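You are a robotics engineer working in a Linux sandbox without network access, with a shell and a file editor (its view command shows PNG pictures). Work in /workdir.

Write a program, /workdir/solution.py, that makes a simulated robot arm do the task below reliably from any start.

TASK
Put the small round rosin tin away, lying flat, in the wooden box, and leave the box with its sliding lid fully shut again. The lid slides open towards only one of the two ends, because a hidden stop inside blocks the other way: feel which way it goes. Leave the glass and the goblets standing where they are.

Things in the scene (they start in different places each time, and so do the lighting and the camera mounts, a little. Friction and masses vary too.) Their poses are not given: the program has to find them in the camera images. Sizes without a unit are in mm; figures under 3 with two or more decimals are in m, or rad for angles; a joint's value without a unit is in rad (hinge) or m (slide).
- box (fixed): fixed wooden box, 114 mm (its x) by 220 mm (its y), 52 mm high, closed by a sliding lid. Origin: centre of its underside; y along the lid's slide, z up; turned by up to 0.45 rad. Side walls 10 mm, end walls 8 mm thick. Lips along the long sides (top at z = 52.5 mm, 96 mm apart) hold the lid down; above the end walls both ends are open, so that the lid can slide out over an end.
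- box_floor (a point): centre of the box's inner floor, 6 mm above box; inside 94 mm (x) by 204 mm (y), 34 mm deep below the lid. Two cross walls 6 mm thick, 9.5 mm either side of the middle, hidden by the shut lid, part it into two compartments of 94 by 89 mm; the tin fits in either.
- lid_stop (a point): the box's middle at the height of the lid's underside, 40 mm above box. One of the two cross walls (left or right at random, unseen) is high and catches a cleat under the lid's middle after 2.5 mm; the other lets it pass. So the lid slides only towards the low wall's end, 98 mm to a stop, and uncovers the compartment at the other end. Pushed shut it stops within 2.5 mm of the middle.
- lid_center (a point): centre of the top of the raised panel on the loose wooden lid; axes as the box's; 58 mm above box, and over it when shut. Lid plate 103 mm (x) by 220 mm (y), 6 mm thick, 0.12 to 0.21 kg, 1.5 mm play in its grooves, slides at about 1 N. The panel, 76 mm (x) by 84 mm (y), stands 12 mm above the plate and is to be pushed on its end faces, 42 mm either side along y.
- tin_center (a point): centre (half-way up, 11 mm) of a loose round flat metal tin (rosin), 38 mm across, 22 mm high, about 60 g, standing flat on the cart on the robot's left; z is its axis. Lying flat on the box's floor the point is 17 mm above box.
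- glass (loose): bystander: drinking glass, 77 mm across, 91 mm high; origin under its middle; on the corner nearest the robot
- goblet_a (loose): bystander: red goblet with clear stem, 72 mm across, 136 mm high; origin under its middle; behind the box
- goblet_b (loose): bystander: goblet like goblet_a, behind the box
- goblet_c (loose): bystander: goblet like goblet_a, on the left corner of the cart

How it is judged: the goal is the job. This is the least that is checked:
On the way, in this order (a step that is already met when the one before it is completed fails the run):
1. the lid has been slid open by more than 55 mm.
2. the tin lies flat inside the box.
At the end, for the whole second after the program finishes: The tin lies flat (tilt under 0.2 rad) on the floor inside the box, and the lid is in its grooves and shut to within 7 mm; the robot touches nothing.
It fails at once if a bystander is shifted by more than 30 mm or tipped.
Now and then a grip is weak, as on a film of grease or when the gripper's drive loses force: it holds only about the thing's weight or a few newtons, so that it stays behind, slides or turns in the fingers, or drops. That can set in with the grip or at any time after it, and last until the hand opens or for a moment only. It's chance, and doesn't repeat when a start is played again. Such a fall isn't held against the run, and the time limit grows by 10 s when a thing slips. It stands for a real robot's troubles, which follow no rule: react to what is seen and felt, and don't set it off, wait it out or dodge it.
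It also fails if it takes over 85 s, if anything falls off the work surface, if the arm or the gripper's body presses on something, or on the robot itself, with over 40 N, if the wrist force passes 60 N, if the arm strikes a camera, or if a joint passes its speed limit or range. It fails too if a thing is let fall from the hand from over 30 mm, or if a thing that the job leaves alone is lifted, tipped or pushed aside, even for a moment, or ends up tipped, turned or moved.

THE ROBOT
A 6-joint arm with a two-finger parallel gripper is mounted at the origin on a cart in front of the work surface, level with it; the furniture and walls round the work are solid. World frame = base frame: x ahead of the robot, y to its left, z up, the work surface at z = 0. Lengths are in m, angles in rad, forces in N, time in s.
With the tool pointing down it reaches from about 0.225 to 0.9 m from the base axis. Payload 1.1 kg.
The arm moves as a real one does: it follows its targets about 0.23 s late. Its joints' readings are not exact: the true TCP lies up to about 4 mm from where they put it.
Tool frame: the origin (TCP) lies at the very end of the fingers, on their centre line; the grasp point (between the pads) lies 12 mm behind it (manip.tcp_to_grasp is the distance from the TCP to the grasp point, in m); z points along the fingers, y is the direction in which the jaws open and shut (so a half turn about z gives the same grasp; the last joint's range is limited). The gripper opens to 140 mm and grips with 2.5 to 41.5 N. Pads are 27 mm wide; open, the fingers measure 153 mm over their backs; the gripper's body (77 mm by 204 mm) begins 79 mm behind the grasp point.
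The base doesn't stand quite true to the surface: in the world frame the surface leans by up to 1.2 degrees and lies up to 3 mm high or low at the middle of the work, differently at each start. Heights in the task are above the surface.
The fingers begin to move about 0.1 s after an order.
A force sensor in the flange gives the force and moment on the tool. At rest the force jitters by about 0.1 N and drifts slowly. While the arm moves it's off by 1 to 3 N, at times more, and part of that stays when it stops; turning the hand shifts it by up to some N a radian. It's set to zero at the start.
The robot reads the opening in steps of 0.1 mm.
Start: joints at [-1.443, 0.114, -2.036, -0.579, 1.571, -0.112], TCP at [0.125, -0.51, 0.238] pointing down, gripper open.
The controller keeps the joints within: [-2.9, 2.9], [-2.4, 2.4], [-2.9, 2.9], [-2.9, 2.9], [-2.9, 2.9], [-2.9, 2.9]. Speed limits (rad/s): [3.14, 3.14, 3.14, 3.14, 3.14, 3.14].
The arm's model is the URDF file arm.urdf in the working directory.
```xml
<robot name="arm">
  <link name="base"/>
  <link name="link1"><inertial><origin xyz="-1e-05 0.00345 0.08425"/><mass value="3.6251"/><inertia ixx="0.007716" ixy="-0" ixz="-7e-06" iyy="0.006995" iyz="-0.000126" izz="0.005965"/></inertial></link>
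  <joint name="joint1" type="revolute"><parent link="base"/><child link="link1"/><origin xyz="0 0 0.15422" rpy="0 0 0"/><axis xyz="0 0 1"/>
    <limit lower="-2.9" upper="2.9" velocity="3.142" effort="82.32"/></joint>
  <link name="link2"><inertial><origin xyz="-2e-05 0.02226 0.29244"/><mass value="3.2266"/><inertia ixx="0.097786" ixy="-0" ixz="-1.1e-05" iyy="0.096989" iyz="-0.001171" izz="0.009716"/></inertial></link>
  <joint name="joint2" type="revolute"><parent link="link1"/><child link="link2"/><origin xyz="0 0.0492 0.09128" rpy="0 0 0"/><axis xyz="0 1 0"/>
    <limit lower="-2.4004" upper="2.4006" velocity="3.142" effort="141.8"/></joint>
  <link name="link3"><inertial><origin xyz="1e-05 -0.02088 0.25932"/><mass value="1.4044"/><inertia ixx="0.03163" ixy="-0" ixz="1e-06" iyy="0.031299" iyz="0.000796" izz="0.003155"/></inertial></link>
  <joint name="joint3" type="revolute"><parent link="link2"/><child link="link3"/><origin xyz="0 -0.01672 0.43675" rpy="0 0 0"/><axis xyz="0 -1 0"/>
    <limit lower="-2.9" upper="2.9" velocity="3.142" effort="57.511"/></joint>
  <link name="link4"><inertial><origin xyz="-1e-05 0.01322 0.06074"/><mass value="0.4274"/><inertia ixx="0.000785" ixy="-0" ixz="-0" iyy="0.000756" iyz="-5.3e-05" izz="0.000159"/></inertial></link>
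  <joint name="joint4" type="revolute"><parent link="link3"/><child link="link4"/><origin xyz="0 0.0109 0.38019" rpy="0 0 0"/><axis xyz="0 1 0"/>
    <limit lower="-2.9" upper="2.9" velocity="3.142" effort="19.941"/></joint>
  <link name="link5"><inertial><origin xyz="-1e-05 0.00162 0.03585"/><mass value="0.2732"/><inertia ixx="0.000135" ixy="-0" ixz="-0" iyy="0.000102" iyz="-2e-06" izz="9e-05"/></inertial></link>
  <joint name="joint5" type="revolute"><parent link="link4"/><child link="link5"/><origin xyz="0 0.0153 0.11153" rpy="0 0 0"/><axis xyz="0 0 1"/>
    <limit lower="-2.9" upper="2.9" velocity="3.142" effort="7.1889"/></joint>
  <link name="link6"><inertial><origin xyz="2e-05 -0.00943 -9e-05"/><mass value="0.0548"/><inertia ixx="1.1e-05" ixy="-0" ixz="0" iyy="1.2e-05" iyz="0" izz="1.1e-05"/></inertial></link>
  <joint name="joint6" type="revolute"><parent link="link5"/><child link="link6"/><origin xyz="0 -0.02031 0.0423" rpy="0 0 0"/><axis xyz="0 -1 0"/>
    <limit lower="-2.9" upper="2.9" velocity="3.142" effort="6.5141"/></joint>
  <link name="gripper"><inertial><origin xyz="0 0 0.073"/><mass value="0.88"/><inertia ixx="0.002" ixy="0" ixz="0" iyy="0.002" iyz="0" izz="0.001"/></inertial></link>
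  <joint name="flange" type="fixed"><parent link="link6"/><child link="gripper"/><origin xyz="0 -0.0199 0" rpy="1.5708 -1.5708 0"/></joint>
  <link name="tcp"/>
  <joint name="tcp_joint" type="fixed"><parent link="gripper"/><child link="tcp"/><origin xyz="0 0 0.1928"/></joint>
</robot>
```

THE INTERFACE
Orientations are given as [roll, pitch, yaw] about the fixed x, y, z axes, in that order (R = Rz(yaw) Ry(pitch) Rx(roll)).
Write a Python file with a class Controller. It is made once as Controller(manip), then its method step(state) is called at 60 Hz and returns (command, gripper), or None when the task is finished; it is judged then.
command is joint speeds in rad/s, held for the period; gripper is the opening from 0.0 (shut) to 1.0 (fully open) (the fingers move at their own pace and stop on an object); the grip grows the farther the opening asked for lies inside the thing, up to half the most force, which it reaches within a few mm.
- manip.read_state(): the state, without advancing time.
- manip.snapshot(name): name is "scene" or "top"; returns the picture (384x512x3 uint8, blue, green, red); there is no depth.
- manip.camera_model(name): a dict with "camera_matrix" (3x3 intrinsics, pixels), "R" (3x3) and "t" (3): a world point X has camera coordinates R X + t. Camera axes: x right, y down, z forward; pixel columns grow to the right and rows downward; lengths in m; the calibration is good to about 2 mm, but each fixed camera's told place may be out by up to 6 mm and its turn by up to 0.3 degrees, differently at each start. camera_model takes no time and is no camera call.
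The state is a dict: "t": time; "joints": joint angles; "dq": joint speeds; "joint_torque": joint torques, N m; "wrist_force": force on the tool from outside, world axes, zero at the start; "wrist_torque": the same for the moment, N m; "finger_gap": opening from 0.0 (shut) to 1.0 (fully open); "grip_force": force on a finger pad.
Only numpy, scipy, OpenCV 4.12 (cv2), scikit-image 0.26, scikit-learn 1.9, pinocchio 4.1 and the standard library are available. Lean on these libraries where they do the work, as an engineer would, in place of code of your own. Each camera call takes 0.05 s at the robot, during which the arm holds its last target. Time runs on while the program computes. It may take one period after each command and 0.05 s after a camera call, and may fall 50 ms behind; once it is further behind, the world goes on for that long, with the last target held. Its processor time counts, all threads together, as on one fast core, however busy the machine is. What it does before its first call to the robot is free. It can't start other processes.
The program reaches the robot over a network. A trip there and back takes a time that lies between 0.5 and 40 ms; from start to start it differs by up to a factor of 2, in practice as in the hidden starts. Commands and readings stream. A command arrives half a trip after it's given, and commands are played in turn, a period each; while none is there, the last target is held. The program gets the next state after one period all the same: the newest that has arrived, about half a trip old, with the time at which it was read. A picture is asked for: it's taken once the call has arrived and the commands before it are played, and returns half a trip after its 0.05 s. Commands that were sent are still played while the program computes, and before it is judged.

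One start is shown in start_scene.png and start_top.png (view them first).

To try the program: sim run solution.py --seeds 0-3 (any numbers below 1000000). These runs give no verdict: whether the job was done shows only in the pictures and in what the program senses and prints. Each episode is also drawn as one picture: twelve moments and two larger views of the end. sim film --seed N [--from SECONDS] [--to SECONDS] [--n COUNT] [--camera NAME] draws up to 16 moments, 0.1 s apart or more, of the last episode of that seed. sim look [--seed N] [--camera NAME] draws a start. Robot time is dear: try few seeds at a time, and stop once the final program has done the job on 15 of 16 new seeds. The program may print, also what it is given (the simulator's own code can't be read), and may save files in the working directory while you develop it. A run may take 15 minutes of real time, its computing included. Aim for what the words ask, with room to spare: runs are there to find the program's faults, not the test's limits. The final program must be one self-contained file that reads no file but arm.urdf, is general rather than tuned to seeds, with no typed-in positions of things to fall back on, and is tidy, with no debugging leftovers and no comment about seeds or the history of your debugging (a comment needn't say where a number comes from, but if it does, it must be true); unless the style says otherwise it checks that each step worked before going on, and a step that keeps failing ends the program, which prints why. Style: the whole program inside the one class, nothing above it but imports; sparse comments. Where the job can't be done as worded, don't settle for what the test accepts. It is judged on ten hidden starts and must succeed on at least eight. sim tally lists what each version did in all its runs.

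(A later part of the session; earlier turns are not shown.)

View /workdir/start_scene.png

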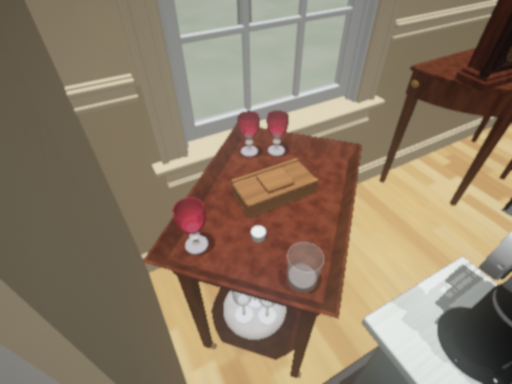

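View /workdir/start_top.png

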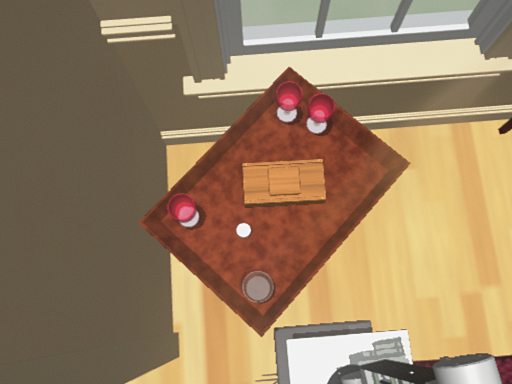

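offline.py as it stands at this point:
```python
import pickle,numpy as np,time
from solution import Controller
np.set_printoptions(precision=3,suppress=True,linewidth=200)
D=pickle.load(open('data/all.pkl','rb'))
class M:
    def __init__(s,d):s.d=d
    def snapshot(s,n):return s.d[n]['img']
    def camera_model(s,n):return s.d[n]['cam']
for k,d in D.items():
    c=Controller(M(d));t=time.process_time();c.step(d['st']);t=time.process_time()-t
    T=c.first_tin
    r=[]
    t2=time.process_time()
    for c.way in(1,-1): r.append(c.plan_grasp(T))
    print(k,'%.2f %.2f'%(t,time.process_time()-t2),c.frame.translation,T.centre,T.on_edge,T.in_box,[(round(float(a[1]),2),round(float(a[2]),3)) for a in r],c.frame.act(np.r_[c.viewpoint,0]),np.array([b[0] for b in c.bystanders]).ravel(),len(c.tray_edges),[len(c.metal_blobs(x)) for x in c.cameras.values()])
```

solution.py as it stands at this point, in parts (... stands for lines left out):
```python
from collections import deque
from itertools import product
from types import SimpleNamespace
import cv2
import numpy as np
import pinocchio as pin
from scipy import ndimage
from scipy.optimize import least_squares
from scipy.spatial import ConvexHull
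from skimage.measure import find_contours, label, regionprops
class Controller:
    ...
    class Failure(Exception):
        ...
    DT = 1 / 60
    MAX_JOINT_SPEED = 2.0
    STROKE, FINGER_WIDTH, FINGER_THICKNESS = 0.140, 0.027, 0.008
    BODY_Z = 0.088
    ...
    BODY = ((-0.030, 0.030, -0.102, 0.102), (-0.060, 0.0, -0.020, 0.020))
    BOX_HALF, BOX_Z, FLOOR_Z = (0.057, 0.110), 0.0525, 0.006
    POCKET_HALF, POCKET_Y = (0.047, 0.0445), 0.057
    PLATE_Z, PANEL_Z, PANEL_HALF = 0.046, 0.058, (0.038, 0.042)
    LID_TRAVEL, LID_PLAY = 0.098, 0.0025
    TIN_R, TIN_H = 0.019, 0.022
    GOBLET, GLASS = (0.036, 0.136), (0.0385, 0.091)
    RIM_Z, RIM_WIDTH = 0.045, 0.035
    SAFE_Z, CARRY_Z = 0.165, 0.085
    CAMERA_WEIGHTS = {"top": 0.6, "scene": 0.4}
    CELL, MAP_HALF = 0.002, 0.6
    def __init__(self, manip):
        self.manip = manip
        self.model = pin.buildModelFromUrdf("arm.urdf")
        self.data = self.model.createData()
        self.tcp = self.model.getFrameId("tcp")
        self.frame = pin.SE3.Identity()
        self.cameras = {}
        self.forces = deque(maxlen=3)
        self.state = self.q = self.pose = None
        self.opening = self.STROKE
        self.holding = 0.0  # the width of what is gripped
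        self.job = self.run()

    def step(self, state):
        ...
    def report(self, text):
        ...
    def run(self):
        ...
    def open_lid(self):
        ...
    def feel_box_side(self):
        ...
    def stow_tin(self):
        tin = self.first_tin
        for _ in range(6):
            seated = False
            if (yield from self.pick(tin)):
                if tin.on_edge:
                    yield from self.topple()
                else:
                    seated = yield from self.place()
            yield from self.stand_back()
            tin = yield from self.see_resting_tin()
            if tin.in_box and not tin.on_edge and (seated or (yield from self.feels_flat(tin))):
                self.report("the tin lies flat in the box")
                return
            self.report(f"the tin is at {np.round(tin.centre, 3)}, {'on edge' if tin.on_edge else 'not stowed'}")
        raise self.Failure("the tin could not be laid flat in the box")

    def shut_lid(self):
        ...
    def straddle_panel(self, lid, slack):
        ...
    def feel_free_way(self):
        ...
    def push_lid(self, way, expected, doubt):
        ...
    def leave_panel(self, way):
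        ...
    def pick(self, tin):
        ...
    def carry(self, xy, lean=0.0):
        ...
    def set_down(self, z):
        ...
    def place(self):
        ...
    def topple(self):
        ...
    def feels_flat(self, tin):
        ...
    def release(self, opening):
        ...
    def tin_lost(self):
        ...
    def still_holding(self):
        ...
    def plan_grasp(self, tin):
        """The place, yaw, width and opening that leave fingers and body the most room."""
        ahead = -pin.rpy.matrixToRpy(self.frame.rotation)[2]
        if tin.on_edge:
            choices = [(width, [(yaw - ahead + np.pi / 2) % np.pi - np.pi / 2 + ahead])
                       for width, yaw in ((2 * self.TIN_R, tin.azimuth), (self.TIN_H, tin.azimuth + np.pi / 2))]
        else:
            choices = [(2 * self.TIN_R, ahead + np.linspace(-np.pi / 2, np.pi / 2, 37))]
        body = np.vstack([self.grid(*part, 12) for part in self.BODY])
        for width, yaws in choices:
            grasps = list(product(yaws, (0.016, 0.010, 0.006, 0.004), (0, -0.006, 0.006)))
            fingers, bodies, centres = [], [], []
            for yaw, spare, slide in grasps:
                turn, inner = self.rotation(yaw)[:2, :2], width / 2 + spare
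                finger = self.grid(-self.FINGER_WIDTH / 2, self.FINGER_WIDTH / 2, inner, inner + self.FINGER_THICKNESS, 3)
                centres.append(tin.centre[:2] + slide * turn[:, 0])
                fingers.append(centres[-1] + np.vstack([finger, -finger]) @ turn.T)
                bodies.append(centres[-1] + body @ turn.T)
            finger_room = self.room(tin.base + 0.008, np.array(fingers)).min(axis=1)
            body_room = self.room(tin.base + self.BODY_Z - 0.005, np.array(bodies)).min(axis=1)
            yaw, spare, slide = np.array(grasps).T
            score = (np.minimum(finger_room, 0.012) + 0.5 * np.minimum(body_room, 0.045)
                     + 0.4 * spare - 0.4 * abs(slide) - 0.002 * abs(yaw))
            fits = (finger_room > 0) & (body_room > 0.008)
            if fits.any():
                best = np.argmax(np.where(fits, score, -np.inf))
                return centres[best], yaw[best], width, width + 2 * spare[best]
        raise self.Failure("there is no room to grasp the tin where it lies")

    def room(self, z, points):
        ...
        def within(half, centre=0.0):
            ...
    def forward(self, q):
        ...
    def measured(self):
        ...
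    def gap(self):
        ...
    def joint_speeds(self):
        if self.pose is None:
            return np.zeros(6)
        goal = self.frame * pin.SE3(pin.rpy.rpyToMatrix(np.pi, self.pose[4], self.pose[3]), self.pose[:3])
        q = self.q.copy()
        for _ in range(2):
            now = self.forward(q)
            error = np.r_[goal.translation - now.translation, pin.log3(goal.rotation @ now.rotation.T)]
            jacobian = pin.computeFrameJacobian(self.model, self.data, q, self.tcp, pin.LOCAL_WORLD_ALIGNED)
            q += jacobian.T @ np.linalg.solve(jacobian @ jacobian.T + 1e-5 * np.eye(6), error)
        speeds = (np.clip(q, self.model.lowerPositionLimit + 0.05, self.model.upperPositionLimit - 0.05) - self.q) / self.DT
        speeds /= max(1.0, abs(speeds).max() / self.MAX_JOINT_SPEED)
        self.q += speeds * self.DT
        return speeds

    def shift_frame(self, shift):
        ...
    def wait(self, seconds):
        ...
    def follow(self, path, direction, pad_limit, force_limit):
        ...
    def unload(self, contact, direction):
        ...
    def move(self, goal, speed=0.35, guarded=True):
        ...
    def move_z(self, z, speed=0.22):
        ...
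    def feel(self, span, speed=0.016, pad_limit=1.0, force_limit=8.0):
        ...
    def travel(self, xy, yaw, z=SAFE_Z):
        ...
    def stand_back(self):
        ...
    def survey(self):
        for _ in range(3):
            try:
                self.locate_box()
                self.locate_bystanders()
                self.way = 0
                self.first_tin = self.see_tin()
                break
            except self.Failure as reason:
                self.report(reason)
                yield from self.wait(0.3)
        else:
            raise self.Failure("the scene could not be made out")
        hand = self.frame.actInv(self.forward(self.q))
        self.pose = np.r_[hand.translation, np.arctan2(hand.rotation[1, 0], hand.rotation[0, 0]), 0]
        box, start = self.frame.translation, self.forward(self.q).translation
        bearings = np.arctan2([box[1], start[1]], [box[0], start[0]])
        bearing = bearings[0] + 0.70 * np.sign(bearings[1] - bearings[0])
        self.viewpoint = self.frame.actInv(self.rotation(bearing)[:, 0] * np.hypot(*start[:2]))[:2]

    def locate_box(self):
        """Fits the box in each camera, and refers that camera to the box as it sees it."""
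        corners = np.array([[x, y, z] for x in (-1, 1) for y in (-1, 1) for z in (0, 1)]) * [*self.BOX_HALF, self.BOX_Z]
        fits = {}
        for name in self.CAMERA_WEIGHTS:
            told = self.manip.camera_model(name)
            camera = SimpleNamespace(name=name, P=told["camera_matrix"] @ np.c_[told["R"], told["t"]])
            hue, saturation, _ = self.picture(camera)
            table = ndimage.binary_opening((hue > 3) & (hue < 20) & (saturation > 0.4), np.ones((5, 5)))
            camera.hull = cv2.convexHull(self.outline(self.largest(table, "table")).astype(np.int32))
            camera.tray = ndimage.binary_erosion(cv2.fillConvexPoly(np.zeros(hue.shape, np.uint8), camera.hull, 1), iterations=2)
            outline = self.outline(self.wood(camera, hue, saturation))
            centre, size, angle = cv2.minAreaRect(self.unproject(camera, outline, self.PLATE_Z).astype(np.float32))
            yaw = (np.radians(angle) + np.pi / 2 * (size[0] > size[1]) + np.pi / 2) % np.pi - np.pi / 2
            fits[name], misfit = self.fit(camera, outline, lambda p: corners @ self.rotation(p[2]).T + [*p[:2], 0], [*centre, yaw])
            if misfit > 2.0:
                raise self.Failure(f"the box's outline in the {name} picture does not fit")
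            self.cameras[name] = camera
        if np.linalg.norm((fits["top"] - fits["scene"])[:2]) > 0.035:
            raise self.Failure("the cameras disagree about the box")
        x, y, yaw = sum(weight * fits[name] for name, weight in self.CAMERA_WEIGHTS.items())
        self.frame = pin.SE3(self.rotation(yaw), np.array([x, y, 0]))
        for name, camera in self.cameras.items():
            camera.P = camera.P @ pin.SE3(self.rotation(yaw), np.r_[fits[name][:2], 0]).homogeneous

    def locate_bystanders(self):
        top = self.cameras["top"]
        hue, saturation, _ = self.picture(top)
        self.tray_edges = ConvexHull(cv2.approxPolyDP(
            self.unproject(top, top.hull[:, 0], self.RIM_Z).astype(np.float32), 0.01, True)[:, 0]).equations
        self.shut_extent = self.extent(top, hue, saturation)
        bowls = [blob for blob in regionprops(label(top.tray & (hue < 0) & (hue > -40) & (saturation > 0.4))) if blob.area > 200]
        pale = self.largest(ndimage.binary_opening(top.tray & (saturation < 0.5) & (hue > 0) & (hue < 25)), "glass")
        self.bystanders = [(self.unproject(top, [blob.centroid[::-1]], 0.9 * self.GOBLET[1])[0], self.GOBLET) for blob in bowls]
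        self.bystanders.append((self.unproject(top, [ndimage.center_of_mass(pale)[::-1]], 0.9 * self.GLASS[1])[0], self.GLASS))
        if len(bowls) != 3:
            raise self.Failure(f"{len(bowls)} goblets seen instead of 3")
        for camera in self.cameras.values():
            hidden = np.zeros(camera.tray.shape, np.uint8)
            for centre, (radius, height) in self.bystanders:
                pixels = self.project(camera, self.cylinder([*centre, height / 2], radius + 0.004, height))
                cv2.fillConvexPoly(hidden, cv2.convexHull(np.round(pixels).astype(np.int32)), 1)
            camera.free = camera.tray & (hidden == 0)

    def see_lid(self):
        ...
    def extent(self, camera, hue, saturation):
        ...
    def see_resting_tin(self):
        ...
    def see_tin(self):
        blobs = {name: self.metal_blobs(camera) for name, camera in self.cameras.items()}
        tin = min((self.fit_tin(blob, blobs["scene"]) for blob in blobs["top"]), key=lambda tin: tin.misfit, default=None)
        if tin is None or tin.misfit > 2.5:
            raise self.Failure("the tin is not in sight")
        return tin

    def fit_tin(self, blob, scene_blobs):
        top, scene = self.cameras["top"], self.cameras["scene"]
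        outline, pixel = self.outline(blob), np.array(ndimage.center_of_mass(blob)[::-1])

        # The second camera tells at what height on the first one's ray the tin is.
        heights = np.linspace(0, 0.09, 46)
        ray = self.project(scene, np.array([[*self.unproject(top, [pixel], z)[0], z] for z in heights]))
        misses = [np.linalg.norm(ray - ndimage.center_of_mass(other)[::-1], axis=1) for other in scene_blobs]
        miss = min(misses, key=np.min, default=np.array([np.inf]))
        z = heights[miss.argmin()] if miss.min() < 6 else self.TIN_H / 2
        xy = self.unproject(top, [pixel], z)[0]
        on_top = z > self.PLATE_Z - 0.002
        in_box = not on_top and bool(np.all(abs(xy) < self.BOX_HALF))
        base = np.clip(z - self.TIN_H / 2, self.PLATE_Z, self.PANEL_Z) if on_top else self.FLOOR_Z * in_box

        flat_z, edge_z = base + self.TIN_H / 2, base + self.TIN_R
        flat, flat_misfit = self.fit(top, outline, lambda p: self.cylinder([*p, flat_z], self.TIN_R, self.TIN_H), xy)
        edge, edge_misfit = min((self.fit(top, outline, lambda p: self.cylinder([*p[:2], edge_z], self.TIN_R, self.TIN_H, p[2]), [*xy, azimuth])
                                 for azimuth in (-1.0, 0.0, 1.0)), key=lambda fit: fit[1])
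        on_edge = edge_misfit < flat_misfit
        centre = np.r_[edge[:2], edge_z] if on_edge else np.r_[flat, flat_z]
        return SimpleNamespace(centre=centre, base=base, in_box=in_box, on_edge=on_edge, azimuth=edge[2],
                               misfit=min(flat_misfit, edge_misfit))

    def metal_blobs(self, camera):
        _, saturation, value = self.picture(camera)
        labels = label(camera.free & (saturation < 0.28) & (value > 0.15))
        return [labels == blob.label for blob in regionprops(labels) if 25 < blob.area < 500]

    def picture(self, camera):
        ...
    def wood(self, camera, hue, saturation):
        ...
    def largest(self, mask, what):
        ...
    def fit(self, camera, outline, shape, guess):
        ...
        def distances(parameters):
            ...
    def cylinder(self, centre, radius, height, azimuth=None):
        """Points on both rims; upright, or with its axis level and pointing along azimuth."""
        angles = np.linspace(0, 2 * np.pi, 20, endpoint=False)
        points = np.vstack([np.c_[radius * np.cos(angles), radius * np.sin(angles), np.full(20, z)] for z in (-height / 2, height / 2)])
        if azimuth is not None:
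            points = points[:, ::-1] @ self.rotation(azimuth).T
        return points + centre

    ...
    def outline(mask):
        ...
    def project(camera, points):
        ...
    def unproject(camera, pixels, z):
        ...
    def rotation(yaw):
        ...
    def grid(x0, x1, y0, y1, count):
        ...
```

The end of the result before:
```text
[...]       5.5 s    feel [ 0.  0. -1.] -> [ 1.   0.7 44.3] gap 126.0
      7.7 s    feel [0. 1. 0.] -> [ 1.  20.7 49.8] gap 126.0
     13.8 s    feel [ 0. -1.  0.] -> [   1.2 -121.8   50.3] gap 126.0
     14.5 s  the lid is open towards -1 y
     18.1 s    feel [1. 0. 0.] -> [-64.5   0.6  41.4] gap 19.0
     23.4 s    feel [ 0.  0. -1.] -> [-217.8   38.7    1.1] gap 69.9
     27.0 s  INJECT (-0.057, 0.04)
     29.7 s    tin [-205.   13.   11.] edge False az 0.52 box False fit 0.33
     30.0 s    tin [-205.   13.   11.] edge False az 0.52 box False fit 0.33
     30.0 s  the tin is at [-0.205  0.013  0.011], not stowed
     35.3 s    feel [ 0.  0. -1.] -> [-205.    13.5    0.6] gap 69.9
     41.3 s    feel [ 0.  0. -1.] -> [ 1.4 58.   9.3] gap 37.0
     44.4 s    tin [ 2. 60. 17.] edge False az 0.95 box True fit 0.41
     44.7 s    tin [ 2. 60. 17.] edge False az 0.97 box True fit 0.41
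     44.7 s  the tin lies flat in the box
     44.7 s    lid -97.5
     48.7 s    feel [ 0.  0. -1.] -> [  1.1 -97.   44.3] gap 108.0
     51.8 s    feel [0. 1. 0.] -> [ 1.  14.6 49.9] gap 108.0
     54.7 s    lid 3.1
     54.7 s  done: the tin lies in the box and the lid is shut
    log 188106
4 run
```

```bash
cd /workdir; python3 - <<'E'
s=open('solution.py').read()
def rep(a,b):
    global s
    assert s.count(a)==1,(a,s.count(a)); s=s.replace(a,b)
rep("                self.way = 0\n","")
rep("        self.job = self.run()","        self.way = 0  # the sense along y in which the lid opens\n        self.job = self.run()")
rep('''            self.report(f"the tin is at {np.round(tin.centre, 3)}, {'on edge' if tin.on_edge else 'not stowed'}")''','''            self.report(f"the tin is {'on edge' if tin.on_edge else 'not stowed'}, at {np.round(tin.centre, 3)}")''')
rep('''                finger = self.grid(-self.FINGER_WIDTH / 2, self.FINGER_WIDTH / 2, inner, inner + self.FINGER_THICKNESS, 3)
''','''                half = self.FINGER_WIDTH / 2
                finger = self.grid(-half, half, inner, inner + self.FINGER_THICKNESS, 3)
''')
rep('''        speeds = (np.clip(q, self.model.lowerPositionLimit + 0.05, self.model.upperPositionLimit - 0.05) - self.q) / self.DT
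''','''        q = np.clip(q, self.model.lowerPositionLimit + 0.05, self.model.upperPositionLimit - 0.05)
        speeds = (q - self.q) / self.DT
''')
rep('''        corners = np.array([[x, y, z] for x in (-1, 1) for y in (-1, 1) for z in (0, 1)]) * [*self.BOX_HALF, self.BOX_Z]
''','''        corners = np.array(list(product((-1, 1), (-1, 1), (0, 1)))) * [*self.BOX_HALF, self.BOX_Z]

        def box(place):
            return corners @ self.rotation(place[2]).T + [*place[:2], 0]

''')
rep("lambda p: corners @ self.rotation(p[2]).T + [*p[:2], 0], [*centre, yaw])","box, [*centre, yaw])")
rep('''            camera.tray = ndimage.binary_erosion(cv2.fillConvexPoly(np.zeros(hue.shape, np.uint8), camera.hull, 1), iterations=2)
''','''            filled = cv2.fillConvexPoly(np.zeros(hue.shape, np.uint8), camera.hull, 1)
            camera.tray = ndimage.binary_erosion(filled, iterations=2)
''')
a=s.index("        bowls = [blob"); b=s.index("        for camera in self.cameras.values():\n            hidden")
s=s[:a]+'''        red = top.tray & (hue < 0) & (hue > -40) & (saturation > 0.4)
        found = [(blob.centroid, self.GOBLET) for blob in regionprops(label(red)) if blob.area > 200]
        if len(found) != 3:
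            raise self.Failure(f"{len(found)} goblets seen instead of 3")
        pale = ndimage.binary_opening(top.tray & (saturation < 0.5) & (hue > 0) & (hue < 25))
        found.append((ndimage.center_of_mass(self.largest(pale, "glass")), self.GLASS))
        self.bystanders = [(self.unproject(top, [pixel[::-1]], 0.9 * size[1])[0], size) for pixel, size in found]
'''+s[b:]
rep('''        tin = min((self.fit_tin(blob, blobs["scene"]) for blob in blobs["top"]), key=lambda tin: tin.misfit, default=None)
''','''        fits = [self.fit_tin(blob, blobs["scene"]) for blob in blobs["top"]]
        tin = min(fits, key=lambda fit: fit.misfit, default=None)
''')
a=s.index("        flat_z, edge_z ="); b=s.index("    def metal_blobs")
s=s[:a]+'''        def lying(place):
            return self.cylinder([*place, base + self.TIN_H / 2], self.TIN_R, self.TIN_H)

        def standing(place):
            return self.cylinder([*place[:2], base + self.TIN_R], self.TIN_R, self.TIN_H, place[2])

        flat, flat_misfit = self.fit(top, outline, lying, xy)
        edge, edge_misfit = min((self.fit(top, outline, standing, [*xy, azimuth]) for azimuth in (-1.0, 0.0, 1.0)),
                                key=lambda fit: fit[1])
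        on_edge = edge_misfit < flat_misfit
        centre = (standing(edge) if on_edge else lying(flat)).mean(axis=0)
        return SimpleNamespace(centre=centre, base=base, in_box=in_box, on_edge=on_edge, azimuth=edge[2],
                               misfit=min(flat_misfit, edge_misfit))

'''+s[b:]
rep('''        points = np.vstack([np.c_[radius * np.cos(angles), radius * np.sin(angles), np.full(20, z)] for z in (-height / 2, height / 2)])
''','''        rim = radius * np.c_[np.cos(angles), np.sin(angles), np.zeros_like(angles)]
        points = np.vstack([rim - [0, 0, height / 2], rim + [0, 0, height / 2]])
''')
open('solution.py','w').write(s)
E
awk 'length>120' solution.py; python3 offline.py | cut -c1-110; cat solution.py
```

```text
0 0.14 0.17 [0.588 0.086 0.   ] [-0.212  0.062  0.011] False False [(0.01, 0.038), (0.01, 0.038)] [ 0.446 -0.2
1 0.09 0.15 [0.578 0.143 0.   ] [-0.167  0.089  0.011] False False [(0.02, 0.038), (0.02, 0.038)] [ 0.47  -0.2
2 0.11 0.16 [0.568 0.095 0.   ] [-0.188  0.084  0.011] False False [(1.11, 0.038), (1.11, 0.038)] [ 0.451 -0.2
3 0.11 0.13 [0.56  0.085 0.   ] [-0.163  0.149  0.011] False False [(1.15, 0.038), (1.15, 0.038)] [ 0.447 -0.2
4 0.11 0.16 [0.6   0.106 0.   ] [-0.195  0.048  0.011] False False [(0.85, 0.038), (0.85, 0.038)] [ 0.454 -0.2
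5 0.11 0.13 [0.596 0.127 0.   ] [-0.208  0.073  0.011] False False [(0.59, 0.038), (0.59, 0.038)] [ 0.463 -0.2
6 0.10 0.12 [0.587 0.093 0.   ] [-0.22   0.125  0.011] False False [(0.71, 0.038), (0.71, 0.038)] [ 0.449 -0.2
7 0.11 0.14 [0.587 0.133 0.   ] [-0.186  0.065  0.011] False False [(0.88, 0.038), (0.88, 0.038)] [ 0.466 -0.2
8 0.10 0.18 [0.575 0.137 0.   ] [-0.157  0.103  0.011] False False [(0.88, 0.038), (0.88, 0.038)] [ 0.469 -0.2
9 0.11 0.13 [0.602 0.093 0.   ] [-0.181  0.128  0.011] False False [(0.8, 0.038), (0.8, 0.038)] [ 0.448 -0.273
10 0.11 0.14 [0.604 0.087 0.   ] [-0.21   0.066  0.011] False False [(1.0, 0.038), (1.0, 0.038)] [ 0.445 -0.27
11 0.10 0.12 [0.554 0.105 0.   ] [-0.197  0.094  0.011] False False [(0.86, 0.038), (0.86, 0.038)] [ 0.457 -0.
12 0.12 0.13 [0.57  0.136 0.   ] [-0.153  0.047  0.011] False False [(0.72, 0.038), (0.72, 0.038)] [ 0.469 -0.
13 0.10 0.13 [0.602 0.13  0.   ] [-0.233  0.071  0.011] False False [(0.16, 0.038), (0.16, 0.038)] [ 0.464 -0.
14 0.10 0.13 [0.597 0.102 0.   ] [-0.181  0.177  0.011] False False [(0.93, 0.038), (0.93, 0.038)] [ 0.452 -0.
15 0.09 0.13 [0.585 0.128 0.   ] [-0.218  0.038  0.011] False False [(0.0, 0.038), (0.0, 0.038)] [ 0.464 -0.24
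from collections import deque
from itertools import product
from types import SimpleNamespace

import cv2
import numpy as np
import pinocchio as pin
from scipy import ndimage
from scipy.optimize import least_squares
from scipy.spatial import ConvexHull
from skimage.measure import find_contours, label, regionprops


class Controller:
    """Slides the lid open, lays the tin in the box and slides the lid shut.

    After the survey everything is in the box's frame. A hand pose is
    [x, y, z, yaw, lean] of the TCP; at yaw 0 the jaws open along the lid's slide.
    The steps are generators that yield once per control period.
    """

    class Failure(Exception):
        pass

    DT = 1 / 60
    MAX_JOINT_SPEED = 2.0
    STROKE, FINGER_WIDTH, FINGER_THICKNESS = 0.140, 0.027, 0.008
    BODY_Z = 0.088
    # Footprints (x0, x1, y0, y1) of the gripper's body and of the bracket on its side.
    BODY = ((-0.030, 0.030, -0.102, 0.102), (-0.060, 0.0, -0.020, 0.020))

    BOX_HALF, BOX_Z, FLOOR_Z = (0.057, 0.110), 0.0525, 0.006
    POCKET_HALF, POCKET_Y = (0.047, 0.0445), 0.057
    PLATE_Z, PANEL_Z, PANEL_HALF = 0.046, 0.058, (0.038, 0.042)
    LID_TRAVEL, LID_PLAY = 0.098, 0.0025
    TIN_R, TIN_H = 0.019, 0.022
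    GOBLET, GLASS = (0.036, 0.136), (0.0385, 0.091)
    RIM_Z, RIM_WIDTH = 0.045, 0.035

    SAFE_Z, CARRY_Z = 0.165, 0.085
    CAMERA_WEIGHTS = {"top": 0.6, "scene": 0.4}
    CELL, MAP_HALF = 0.002, 0.6

    def __init__(self, manip):
        self.manip = manip
        self.model = pin.buildModelFromUrdf("arm.urdf")
        self.data = self.model.createData()
        self.tcp = self.model.getFrameId("tcp")
        self.frame = pin.SE3.Identity()
        self.cameras = {}
        self.forces = deque(maxlen=3)
        self.state = self.q = self.pose = None
        self.opening = self.STROKE
        self.holding = 0.0  # the width of what is gripped
        self.way = 0  # the sense along y in which the lid opens
        self.job = self.run()

    def step(self, state):
        self.state = state
        self.forces.append(state["wrist_force"])
        if self.q is None:
            self.q = np.array(state["joints"])
        try:
            next(self.job)
        except StopIteration:
            return None
        except self.Failure as reason:
            print(f"Stopped at {state['t']:.1f} s: {reason}")
            return None
        return self.joint_speeds(), self.opening / self.STROKE

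    def report(self, text):
        print(f"{self.state['t']:5.1f} s  {text}")

    # The job

    def run(self):
        yield from self.survey()
        yield from self.open_lid()
        yield from self.feel_box_side()
        yield from self.stow_tin()
        yield from self.shut_lid()
        self.report("done: the tin lies in the box and the lid is shut")

    def open_lid(self):
        lid = 0.0
        for _ in range(3):
            yield from self.straddle_panel(lid, 0.021)
            way = int(np.sign(lid)) if abs(lid) > 0.008 else (yield from self.feel_free_way())
            stop = (yield from self.push_lid(way, way * self.LID_TRAVEL, 0.017)) if way else None
            yield from self.leave_panel(way or -1)
            if stop is not None and abs(stop - way * self.LID_TRAVEL) < 0.020:
                self.shift_frame([0, stop - way * self.LID_TRAVEL, 0])
                self.way = way
                self.report(f"the lid is open towards {way:+d} y")
                return
            yield from self.stand_back()
            lid = self.see_lid()
            self.report(f"the lid did not open, it stands at {lid * 1000:.0f} mm")
        raise self.Failure("the lid will not slide open")

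    def feel_box_side(self):
        """The lid has given the box's y and z by touch; its near side gives x."""
        side = -self.BOX_HALF[0] - self.FINGER_WIDTH / 2
        self.opening = self.TIN_R
        yield from self.travel([side - 0.017, 0], 0, self.CARRY_Z)
        if (yield from self.move_z(self.BOX_Z - 0.012)) is not None:
            raise self.Failure("the fingers did not get down beside the box")
        contact = yield from self.feel([0.035, 0, 0], speed=0.012)
        if contact is None:
            raise self.Failure("the box's side is not where it was seen")
        self.shift_frame([contact[0] - side, 0, 0])
        yield from self.move(self.pose - [0.006, 0, 0, 0, 0], guarded=False)

    def stow_tin(self):
        tin = self.first_tin
        for _ in range(6):
            seated = False
            if (yield from self.pick(tin)):
                if tin.on_edge:
                    yield from self.topple()
                else:
                    seated = yield from self.place()
            yield from self.stand_back()
            tin = yield from self.see_resting_tin()
            if tin.in_box and not tin.on_edge and (seated or (yield from self.feels_flat(tin))):
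                self.report("the tin lies flat in the box")
                return
            self.report(f"the tin is {'on edge' if tin.on_edge else 'not stowed'}, at {np.round(tin.centre, 3)}")
        raise self.Failure("the tin could not be laid flat in the box")

    def shut_lid(self):
        lid = self.see_lid()
        for _ in range(3):
            yield from self.straddle_panel(lid, 0.012)
            stop = yield from self.push_lid(-self.way, -self.way * self.LID_PLAY, 0.006)
            yield from self.leave_panel(-self.way)
            yield from self.stand_back()
            lid = self.see_lid()
            if stop is not None and abs(stop) < 0.005 and abs(lid) < 0.006:
                return
            self.report(f"the lid is not shut, it stands at {lid * 1000:.0f} mm")
        raise self.Failure("the lid will not slide shut")

    # The lid

    def straddle_panel(self, lid, slack):
        """Stands a finger off each end face of the panel, just above the plate."""
        self.opening = 2 * (self.PANEL_HALF[1] + slack)
        yield from self.travel([0, lid], 0)
        yield from self.move_z(self.PANEL_Z + 0.010)
        plate = yield from self.feel([0, 0, self.PLATE_Z - 0.014 - self.pose[2]])
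        if plate is None:
            raise self.Failure("no lid under the fingers")
        self.shift_frame([0, 0, plate[2] - self.PLATE_Z])
        yield from self.move_z(self.PLATE_Z + 0.003)

    def feel_free_way(self):
        """Tries the shut lid gently each way; 0 if both are blocked."""
        for way in (1, -1):
            if (yield from self.push_lid(way, way * self.LID_PLAY, 0.018)) is None:
                return way
        return 0

    def push_lid(self, way, expected, doubt):
        """Pushes the panel towards a stop; returns where the lid stopped, or None if it did not."""
        slack = way * (self.gap() / 2 - self.PANEL_HALF[1])
        goal = self.pose.copy()
        goal[1] = expected + slack - way * doubt
        contact = None
        if way * (goal[1] - self.pose[1]) > 0.003:
            contact = yield from self.move(goal, speed=0.07)
        if contact is None:
            end = expected + slack + way * (doubt + 0.003)
            contact = yield from self.feel([0, end - self.pose[1], 0], pad_limit=2.0)
        return None if contact is None else contact[1] - slack

    def leave_panel(self, way):
        yield from self.move(self.pose + [0, -way * 0.006, 0, 0, 0], guarded=False)
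        yield from self.move_z(self.CARRY_Z)

    # The tin

    def pick(self, tin):
        xy, yaw, width, self.opening = self.plan_grasp(tin)
        yield from self.travel(xy, yaw)
        contact = yield from self.move_z(tin.centre[2] + 0.020)
        if contact is None:
            contact = yield from self.feel([0, 0, tin.base + 0.008 - self.pose[2]], speed=0.020)
        if contact is None and not tin.on_edge:
            contact = yield from self.feel([0, 0, -0.016], speed=0.008)
        if contact is not None:
            yield from self.move_z(contact[2] + 0.002)
        yield from self.wait(0.25)
        if self.measured()[2] > tin.centre[2] + 0.004:
            self.report("the fingers did not get down beside the tin")
            return False
        wide = self.opening
        for _ in range(2):
            self.opening = width - 0.009
            yield from self.wait(0.6)
            if self.state["grip_force"] > 8.0:
                self.holding = width
                return True
            self.report(f"no firm grip: {self.state['grip_force']:.1f} N at {self.gap() * 1000:.0f} mm")
            yield from self.release(wide)
        return False

    def carry(self, xy, lean=0.0):
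        """Takes the tin over a spot; False if it was lost on the way."""
        path = np.linspace(self.pose[:2], xy, 30)
        low = self.room(self.CARRY_Z - 0.015, path).min() > 0.05
        z = max(self.CARRY_Z, self.pose[2] + 0.025) if low else self.SAFE_Z
        for goal, speed in (([*self.pose[:2], z, *self.pose[3:]], 0.12), ([*xy, z, 0, lean], 0.16)):
            if (yield from self.move(goal, speed)) is not None:
                break
        else:
            return True
        if self.still_holding():
            raise self.Failure("the hand ran into something while carrying the tin")
        return False

    def set_down(self, z):
        """Lowers the tin until it rests and lets go; returns the TCP's height then, None if lost."""
        yield from self.move_z(z + 0.020, speed=0.10)
        contact = yield from self.feel([0, 0, z - 0.014 - self.pose[2]], force_limit=5.0)
        if not self.still_holding():
            return None
        if contact is None:
            raise self.Failure("nothing under the tin to set it on")
        yield from self.release(self.holding + 0.014)
        return contact[2]

    def place(self):
        """True if the tin met the box's floor at the height at which it lies flat."""
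        if not (yield from self.carry([0, -self.way * self.POCKET_Y])):
            return False
        flat = self.FLOOR_Z + 0.003
        z = yield from self.set_down(flat)
        return z is not None and abs(z - flat) < 0.004

    def topple(self):
        """Sets a tin that stands on edge down beside the box.

        Held by its rim it is leant past its tipping point; held by its faces it only gains room.
        """
        lean = 0.72 if self.holding > self.TIN_H else 0.0
        if (yield from self.carry([-self.BOX_HALF[0] - 0.085, 0], lean)):
            yield from self.set_down(0.014)

    def feels_flat(self, tin):
        self.opening = 0.0
        centre = np.array([0, -self.way * self.POCKET_Y])
        reach = np.array(self.POCKET_HALF) - 0.022
        yield from self.travel(np.clip(tin.centre[:2], centre - reach, centre + reach), 0)
        yield from self.move_z(self.BOX_Z)
        top = self.FLOOR_Z + self.TIN_H
        contact = yield from self.feel([0, 0, top - 0.008 - self.pose[2]])
        yield from self.stand_back()
        return contact is not None and abs(contact[2] - top) < 0.003

    def release(self, opening):
        self.opening = opening
        yield from self.wait(0.45)
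        self.holding = 0.0

    def tin_lost(self):
        return self.gap() < self.holding - 0.007 and self.state["grip_force"] < 0.1

    def still_holding(self):
        if self.tin_lost():
            self.report("the tin slipped out of the fingers")
            self.holding = 0.0
        return self.holding > 0

    def plan_grasp(self, tin):
        """The place, yaw, width and opening that leave fingers and body the most room."""
        ahead = -pin.rpy.matrixToRpy(self.frame.rotation)[2]
        if tin.on_edge:
            choices = [(width, [(yaw - ahead + np.pi / 2) % np.pi - np.pi / 2 + ahead])
                       for width, yaw in ((2 * self.TIN_R, tin.azimuth), (self.TIN_H, tin.azimuth + np.pi / 2))]
        else:
            choices = [(2 * self.TIN_R, ahead + np.linspace(-np.pi / 2, np.pi / 2, 37))]
        body = np.vstack([self.grid(*part, 12) for part in self.BODY])
        for width, yaws in choices:
            grasps = list(product(yaws, (0.016, 0.010, 0.006, 0.004), (0, -0.006, 0.006)))
            fingers, bodies, centres = [], [], []
            for yaw, spare, slide in grasps:
                turn, inner = self.rotation(yaw)[:2, :2], width / 2 + spare
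                half = self.FINGER_WIDTH / 2
                finger = self.grid(-half, half, inner, inner + self.FINGER_THICKNESS, 3)
                centres.append(tin.centre[:2] + slide * turn[:, 0])
                fingers.append(centres[-1] + np.vstack([finger, -finger]) @ turn.T)
                bodies.append(centres[-1] + body @ turn.T)
            finger_room = self.room(tin.base + 0.008, np.array(fingers)).min(axis=1)
            body_room = self.room(tin.base + self.BODY_Z - 0.005, np.array(bodies)).min(axis=1)
            yaw, spare, slide = np.array(grasps).T
            score = (np.minimum(finger_room, 0.012) + 0.5 * np.minimum(body_room, 0.045)
                     + 0.4 * spare - 0.4 * abs(slide) - 0.002 * abs(yaw))
            fits = (finger_room > 0) & (body_room > 0.008)
            if fits.any():
                best = np.argmax(np.where(fits, score, -np.inf))
                return centres[best], yaw[best], width, width + 2 * spare[best]
        raise self.Failure("there is no room to grasp the tin where it lies")
< truncated lines 321-332 >
...y * self.LID_TRAVEL
        height[within(self.BOX_HALF)] = self.BOX_Z
        height[within(self.POCKET_HALF, -self.way * self.POCKET_Y)] = self.FLOOR_Z
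        height[within((self.BOX_HALF[0] - 0.005, self.BOX_HALF[1]), lid)] = self.PLATE_Z
        height[within(self.PANEL_HALF, lid)] = self.PANEL_Z
        for centre, (radius, top) in self.bystanders:
            height[np.hypot(x - centre[0], y - centre[1]) < radius] = top
        distance = cv2.distanceTransform((height <= z).astype(np.uint8), cv2.DIST_L2, 5) * self.CELL
        cells = np.moveaxis((points + self.MAP_HALF) / self.CELL, -1, 0)
        return ndimage.map_coordinates(distance, cells, order=1, mode="nearest") - self.CELL / 2

    # Motion

    def forward(self, q):
        pin.framesForwardKinematics(self.model, self.data, q)
        return self.data.oMf[self.tcp]

    def measured(self):
        return self.frame.actInv(self.forward(self.state["joints"]).translation)

    def gap(self):
        return self.state["finger_gap"] * self.STROKE

    def joint_speeds(self):
        if self.pose is None:
            return np.zeros(6)
        goal = self.frame * pin.SE3(pin.rpy.rpyToMatrix(np.pi, self.pose[4], self.pose[3]), self.pose[:3])
        q = self.q.copy()
        for _ in range(2):
            now = self.forward(q)
            error = np.r_[goal.translation - now.translation, pin.log3(goal.rotation @ now.rotation.T)]
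            jacobian = pin.computeFrameJacobian(self.model, self.data, q, self.tcp, pin.LOCAL_WORLD_ALIGNED)
            q += jacobian.T @ np.linalg.solve(jacobian @ jacobian.T + 1e-5 * np.eye(6), error)
        q = np.clip(q, self.model.lowerPositionLimit + 0.05, self.model.upperPositionLimit - 0.05)
        speeds = (q - self.q) / self.DT
        speeds /= max(1.0, abs(speeds).max() / self.MAX_JOINT_SPEED)
        self.q += speeds * self.DT
        return speeds

    def shift_frame(self, shift):
        """Corrects the box's place by what was felt, without moving the hand."""
        self.frame = self.frame * pin.SE3(np.eye(3), np.array(shift, float))
        self.pose[:3] -= shift

    def wait(self, seconds):
        for _ in range(round(seconds / self.DT)):
            yield

    def follow(self, path, direction, pad_limit, force_limit):
        """Plays the poses; returns the TCP's place if a contact or the tin's loss ends it early."""
        # The wrist's reading drifts as the hand turns, so only its recent rise counts.
        recent = deque(maxlen=30)
        for pose in path:
            recent.append(np.median(self.forces, axis=0))
            pressed = not self.holding and self.state["grip_force"] > pad_limit
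            if pressed or (recent[0] - recent[-1]) @ direction > force_limit:
                contact = self.measured()
                yield from self.unload(contact, direction)
                return contact
            if self.tin_lost():
                return self.measured()
            self.pose = pose
            yield
        return None

    def unload(self, contact, direction):
        """The target runs ahead of the arm, so it is taken back to just short of the contact."""
        lead = (self.pose[:3] - contact) @ direction + 0.001
        for _ in range(4):
            self.pose[:3] -= direction * lead / 4
            yield
        for _ in range(30):
            if self.holding or self.state["grip_force"] < 0.5:
                break
            self.pose[:3] -= direction * 0.006 * self.DT
            yield

    def move(self, goal, speed=0.35, guarded=True):
        span = np.array(goal, float) - self.pose
        length = np.linalg.norm(span[:3])
        seconds = 0.25 + max(length / speed, 0.6 * np.sqrt(length), abs(span[3:]).max() / 0.8)
        u = np.linspace(0, 1, round(seconds / self.DT))[:, None]
        path = self.pose + span * u**3 * (10 - 15 * u + 6 * u**2)
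        limits = (3.0, 15.0) if guarded else (np.inf, np.inf)
        return (yield from self.follow(path, span[:3] / max(length, 1e-9), *limits))

    def move_z(self, z, speed=0.22):
        return (yield from self.move([*self.pose[:2], z, *self.pose[3:]], speed, guarded=z < self.pose[2]))

    def feel(self, span, speed=0.016, pad_limit=1.0, force_limit=8.0):
        """Creeps along span; returns the TCP's place at contact, or None."""
        length = np.linalg.norm(span)
        path = np.linspace(self.pose, self.pose + [*span, 0, 0], round(length / speed / self.DT) + 2)
        return (yield from self.follow(path, np.array(span) / length, pad_limit, force_limit))

    def travel(self, xy, yaw, z=SAFE_Z):
        if self.pose[2] < z - 0.005:
            yield from self.move_z(z)
        if (yield from self.move([*xy, z, yaw, 0])) is not None:
            raise self.Failure("the hand ran into something above the table")

    def stand_back(self):
        """Takes the arm out of both cameras' view of the table."""
        yield from self.travel(self.viewpoint, 0)
        yield from self.wait(0.15)

    # Vision

    def survey(self):
        for _ in range(3):
            try:
                self.locate_box()
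                self.locate_bystanders()
                self.first_tin = self.see_tin()
                break
            except self.Failure as reason:
                self.report(reason)
                yield from self.wait(0.3)
        else:
            raise self.Failure("the scene could not be made out")
        hand = self.frame.actInv(self.forward(self.q))
        self.pose = np.r_[hand.translation, np.arctan2(hand.rotation[1, 0], hand.rotation[0, 0]), 0]
        box, start = self.frame.translation, self.forward(self.q).translation
        bearings = np.arctan2([box[1], start[1]], [box[0], start[0]])
        bearing = bearings[0] + 0.70 * np.sign(bearings[1] - bearings[0])
        self.viewpoint = self.frame.actInv(self.rotation(bearing)[:, 0] * np.hypot(*start[:2]))[:2]

    def locate_box(self):
        """Fits the box in each camera, and refers that camera to the box as it sees it."""
        corners = np.array(list(product((-1, 1), (-1, 1), (0, 1)))) * [*self.BOX_HALF, self.BOX_Z]

        def box(place):
            return corners @ self.rotation(place[2]).T + [*place[:2], 0]

        fits = {}
        for name in self.CAMERA_WEIGHTS:
            told = self.manip.camera_model(name)
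            camera = SimpleNamespace(name=name, P=told["camera_matrix"] @ np.c_[told["R"], told["t"]])
            hue, saturation, _ = self.picture(camera)
            table = ndimage.binary_opening((hue > 3) & (hue < 20) & (saturation > 0.4), np.ones((5, 5)))
            camera.hull = cv2.convexHull(self.outline(self.largest(table, "table")).astype(np.int32))
            filled = cv2.fillConvexPoly(np.zeros(hue.shape, np.uint8), camera.hull, 1)
            camera.tray = ndimage.binary_erosion(filled, iterations=2)
            outline = self.outline(self.wood(camera, hue, saturation))
            centre, size, angle = cv2.minAreaRect(self.unproject(camera, outline, self.PLATE_Z).astype(np.float32))
            yaw = (np.radians(angle) + np.pi / 2 * (size[0] > size[1]) + np.pi / 2) % np.pi - np.pi / 2
            fits[name], misfit = self.fit(camera, outline, box, [*centre, yaw])
            if misfit > 2.0:
                raise self.Failure(f"the box's outline in the {name} picture does not fit")
            self.cameras[name] = camera
        if np.linalg.norm((fits["top"] - fits["scene"])[:2]) > 0.035:
            raise self.Failure("the cameras disagree about the box")
        x, y, yaw = sum(weight * fits[name] for name, weight in self.CAMERA_WEIGHTS.items())
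        self.frame = pin.SE3(self.rotation(yaw), np.array([x, y, 0]))
        for name, camera in self.cameras.items():
            camera.P = camera.P @ pin.SE3(self.rotation(yaw), np.r_[fits[name][:2], 0]).homogeneous

    def locate_bystanders(self):
        top = self.cameras["top"]
        hue, saturation, _ = self.picture(top)
        self.tray_edges = ConvexHull(cv2.approxPolyDP(
            self.unproject(top, top.hull[:, 0], self.RIM_Z).astype(np.float32), 0.01, True)[:, 0]).equations
        self.shut_extent = self.extent(top, hue, saturation)
        red = top.tray & (hue < 0) & (hue > -40) & (saturation > 0.4)
        found = [(blob.centroid, self.GOBLET) for blob in regionprops(label(red)) if blob.area > 200]
        if len(found) != 3:
            raise self.Failure(f"{len(found)} goblets seen instead of 3")
        pale = ndimage.binary_opening(top.tray & (saturation < 0.5) & (hue > 0) & (hue < 25))
        found.append((ndimage.center_of_mass(self.largest(pale, "glass")), self.GLASS))
        self.bystanders = [(self.unproject(top, [pixel[::-1]], 0.9 * size[1])[0], size) for pixel, size in found]
        for camera in self.cameras.values():
            hidden = np.zeros(camera.tray.shape, np.uint8)
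            for centre, (radius, height) in self.bystanders:
                pixels = self.project(camera, self.cylinder([*centre, height / 2], radius + 0.004, height))
                cv2.fillConvexPoly(hidden, cv2.convexHull(np.round(pixels).astype(np.int32)), 1)
            camera.free = camera.tray & (hidden == 0)

    def see_lid(self):
        """How far the lid stands out over an end of the box, along y."""
        top = self.cameras["top"]
        hue, saturation, _ = self.picture(top)
        return max(self.extent(top, hue, saturation) - self.shut_extent, key=abs)

    def extent(self, camera, hue, saturation):
        points = self.unproject(camera, self.outline(self.wood(camera, hue, saturation)), self.PLATE_Z)
        ends = points[abs(points[:, 0]) < 0.03, 1]
        return np.array([np.median(ends[ends < 0]), np.median(ends[ends > 0])])

    def see_resting_tin(self):
        last = None
        for _ in range(15):
            try:
                tin = self.see_tin()
            except self.Failure:
                tin = None
            if tin and last and np.linalg.norm((tin.centre - last.centre)[:2]) < 0.0015:
                return tin
            last = tin
            yield from self.wait(0.2)
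        raise self.Failure("the tin is out of sight or does not come to rest")

    def see_tin(self):
        blobs = {name: self.metal_blobs(camera) for name, camera in self.cameras.items()}
        fits = [self.fit_tin(blob, blobs["scene"]) for blob in blobs["top"]]
        tin = min(fits, key=lambda fit: fit.misfit, default=None)
        if tin is None or tin.misfit > 2.5:
            raise self.Failure("the tin is not in sight")
        return tin

    def fit_tin(self, blob, scene_blobs):
        top, scene = self.cameras["top"], self.cameras["scene"]
        outline, pixel = self.outline(blob), np.array(ndimage.center_of_mass(blob)[::-1])

        # The second camera tells at what height on the first one's ray the tin is.
        heights = np.linspace(0, 0.09, 46)
        ray = self.project(scene, np.array([[*self.unproject(top, [pixel], z)[0], z] for z in heights]))
        misses = [np.linalg.norm(ray - ndimage.center_of_mass(other)[::-1], axis=1) for other in scene_blobs]
        miss = min(misses, key=np.min, default=np.array([np.inf]))
        z = heights[miss.argmin()] if miss.min() < 6 else self.TIN_H / 2
        xy = self.unproject(top, [pixel], z)[0]
        on_top = z > self.PLATE_Z - 0.002
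        in_box = not on_top and bool(np.all(abs(xy) < self.BOX_HALF))
        base = np.clip(z - self.TIN_H / 2, self.PLATE_Z, self.PANEL_Z) if on_top else self.FLOOR_Z * in_box

        def lying(place):
            return self.cylinder([*place, base + self.TIN_H / 2], self.TIN_R, self.TIN_H)

        def standing(place):
            return self.cylinder([*place[:2], base + self.TIN_R], self.TIN_R, self.TIN_H, place[2])

        flat, flat_misfit = self.fit(top, outline, lying, xy)
        edge, edge_misfit = min((self.fit(top, outline, standing, [*xy, azimuth]) for azimuth in (-1.0, 0.0, 1.0)),
                                key=lambda fit: fit[1])
        on_edge = edge_misfit < flat_misfit
        centre = (standing(edge) if on_edge else lying(flat)).mean(axis=0)
        return SimpleNamespace(centre=centre, base=base, in_box=in_box, on_edge=on_edge, azimuth=edge[2],
                               misfit=min(flat_misfit, edge_misfit))

    def metal_blobs(self, camera):
        _, saturation, value = self.picture(camera)
        labels = label(camera.free & (saturation < 0.28) & (value > 0.15))
        return [labels == blob.label for blob in regionprops(labels) if 25 < blob.area < 500]

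    def picture(self, camera):
        image = self.manip.snapshot(camera.name).astype(np.float32) / 255
        hue, saturation, value = cv2.split(cv2.cvtColor(image, cv2.COLOR_BGR2HSV))
        return (hue + 180) % 360 - 180, saturation, value

    def wood(self, camera, hue, saturation):
        return self.largest(camera.tray & (hue > 21) & (hue < 40) & (saturation > 0.3), "box")

    def largest(self, mask, what):
        labels = label(mask)
        areas = np.bincount(labels.ravel())[1:]
        if areas.max(initial=0) < 100:
            raise self.Failure(f"the {what} is not in sight")
        return labels == areas.argmax() + 1

    def fit(self, camera, outline, shape, guess):
        """Fits the silhouette of the convex shape(parameters); returns them and the misfit in pixels."""
        def distances(parameters):
            edges = ConvexHull(self.project(camera, shape(parameters))).equations
            return (outline @ edges[:, :2].T + edges[:, 2]).max(axis=1)

        result = least_squares(distances, guess, loss="soft_l1", f_scale=0.5, x_scale="jac", max_nfev=20, ftol=1e-4)
        return result.x, np.sqrt(np.mean(result.fun**2))

    def cylinder(self, centre, radius, height, azimuth=None):
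        """Points on both rims; upright, or with its axis level and pointing along azimuth."""
        angles = np.linspace(0, 2 * np.pi, 20, endpoint=False)
        rim = radius * np.c_[np.cos(angles), np.sin(angles), np.zeros_like(angles)]
        points = np.vstack([rim - [0, 0, height / 2], rim + [0, 0, height / 2]])
        if azimuth is not None:
            points = points[:, ::-1] @ self.rotation(azimuth).T
        return points + centre

    @staticmethod
    def outline(mask):
        return max(find_contours(np.pad(mask, 1), 0.5), key=len)[:, ::-1] - 1

    @staticmethod
    def project(camera, points):
        pixels = points @ camera.P[:, :3].T + camera.P[:, 3]
        return pixels[:, :2] / pixels[:, 2:]

    @staticmethod
    def unproject(camera, pixels, z):
        plane = np.c_[camera.P[:, :2], camera.P[:, 2] * z + camera.P[:, 3]]
        return cv2.perspectiveTransform(np.array([pixels], float), np.linalg.inv(plane))[0]

    @staticmethod
    def rotation(yaw):
        return pin.rpy.rpyToMatrix(0, 0, float(yaw))

    @staticmethod
    def grid(x0, x1, y0, y1, count):
        return np.stack(np.meshgrid(np.linspace(x0, x1, count), np.linspace(y0, y1, count)), axis=-1).reshape(-1, 2)
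```

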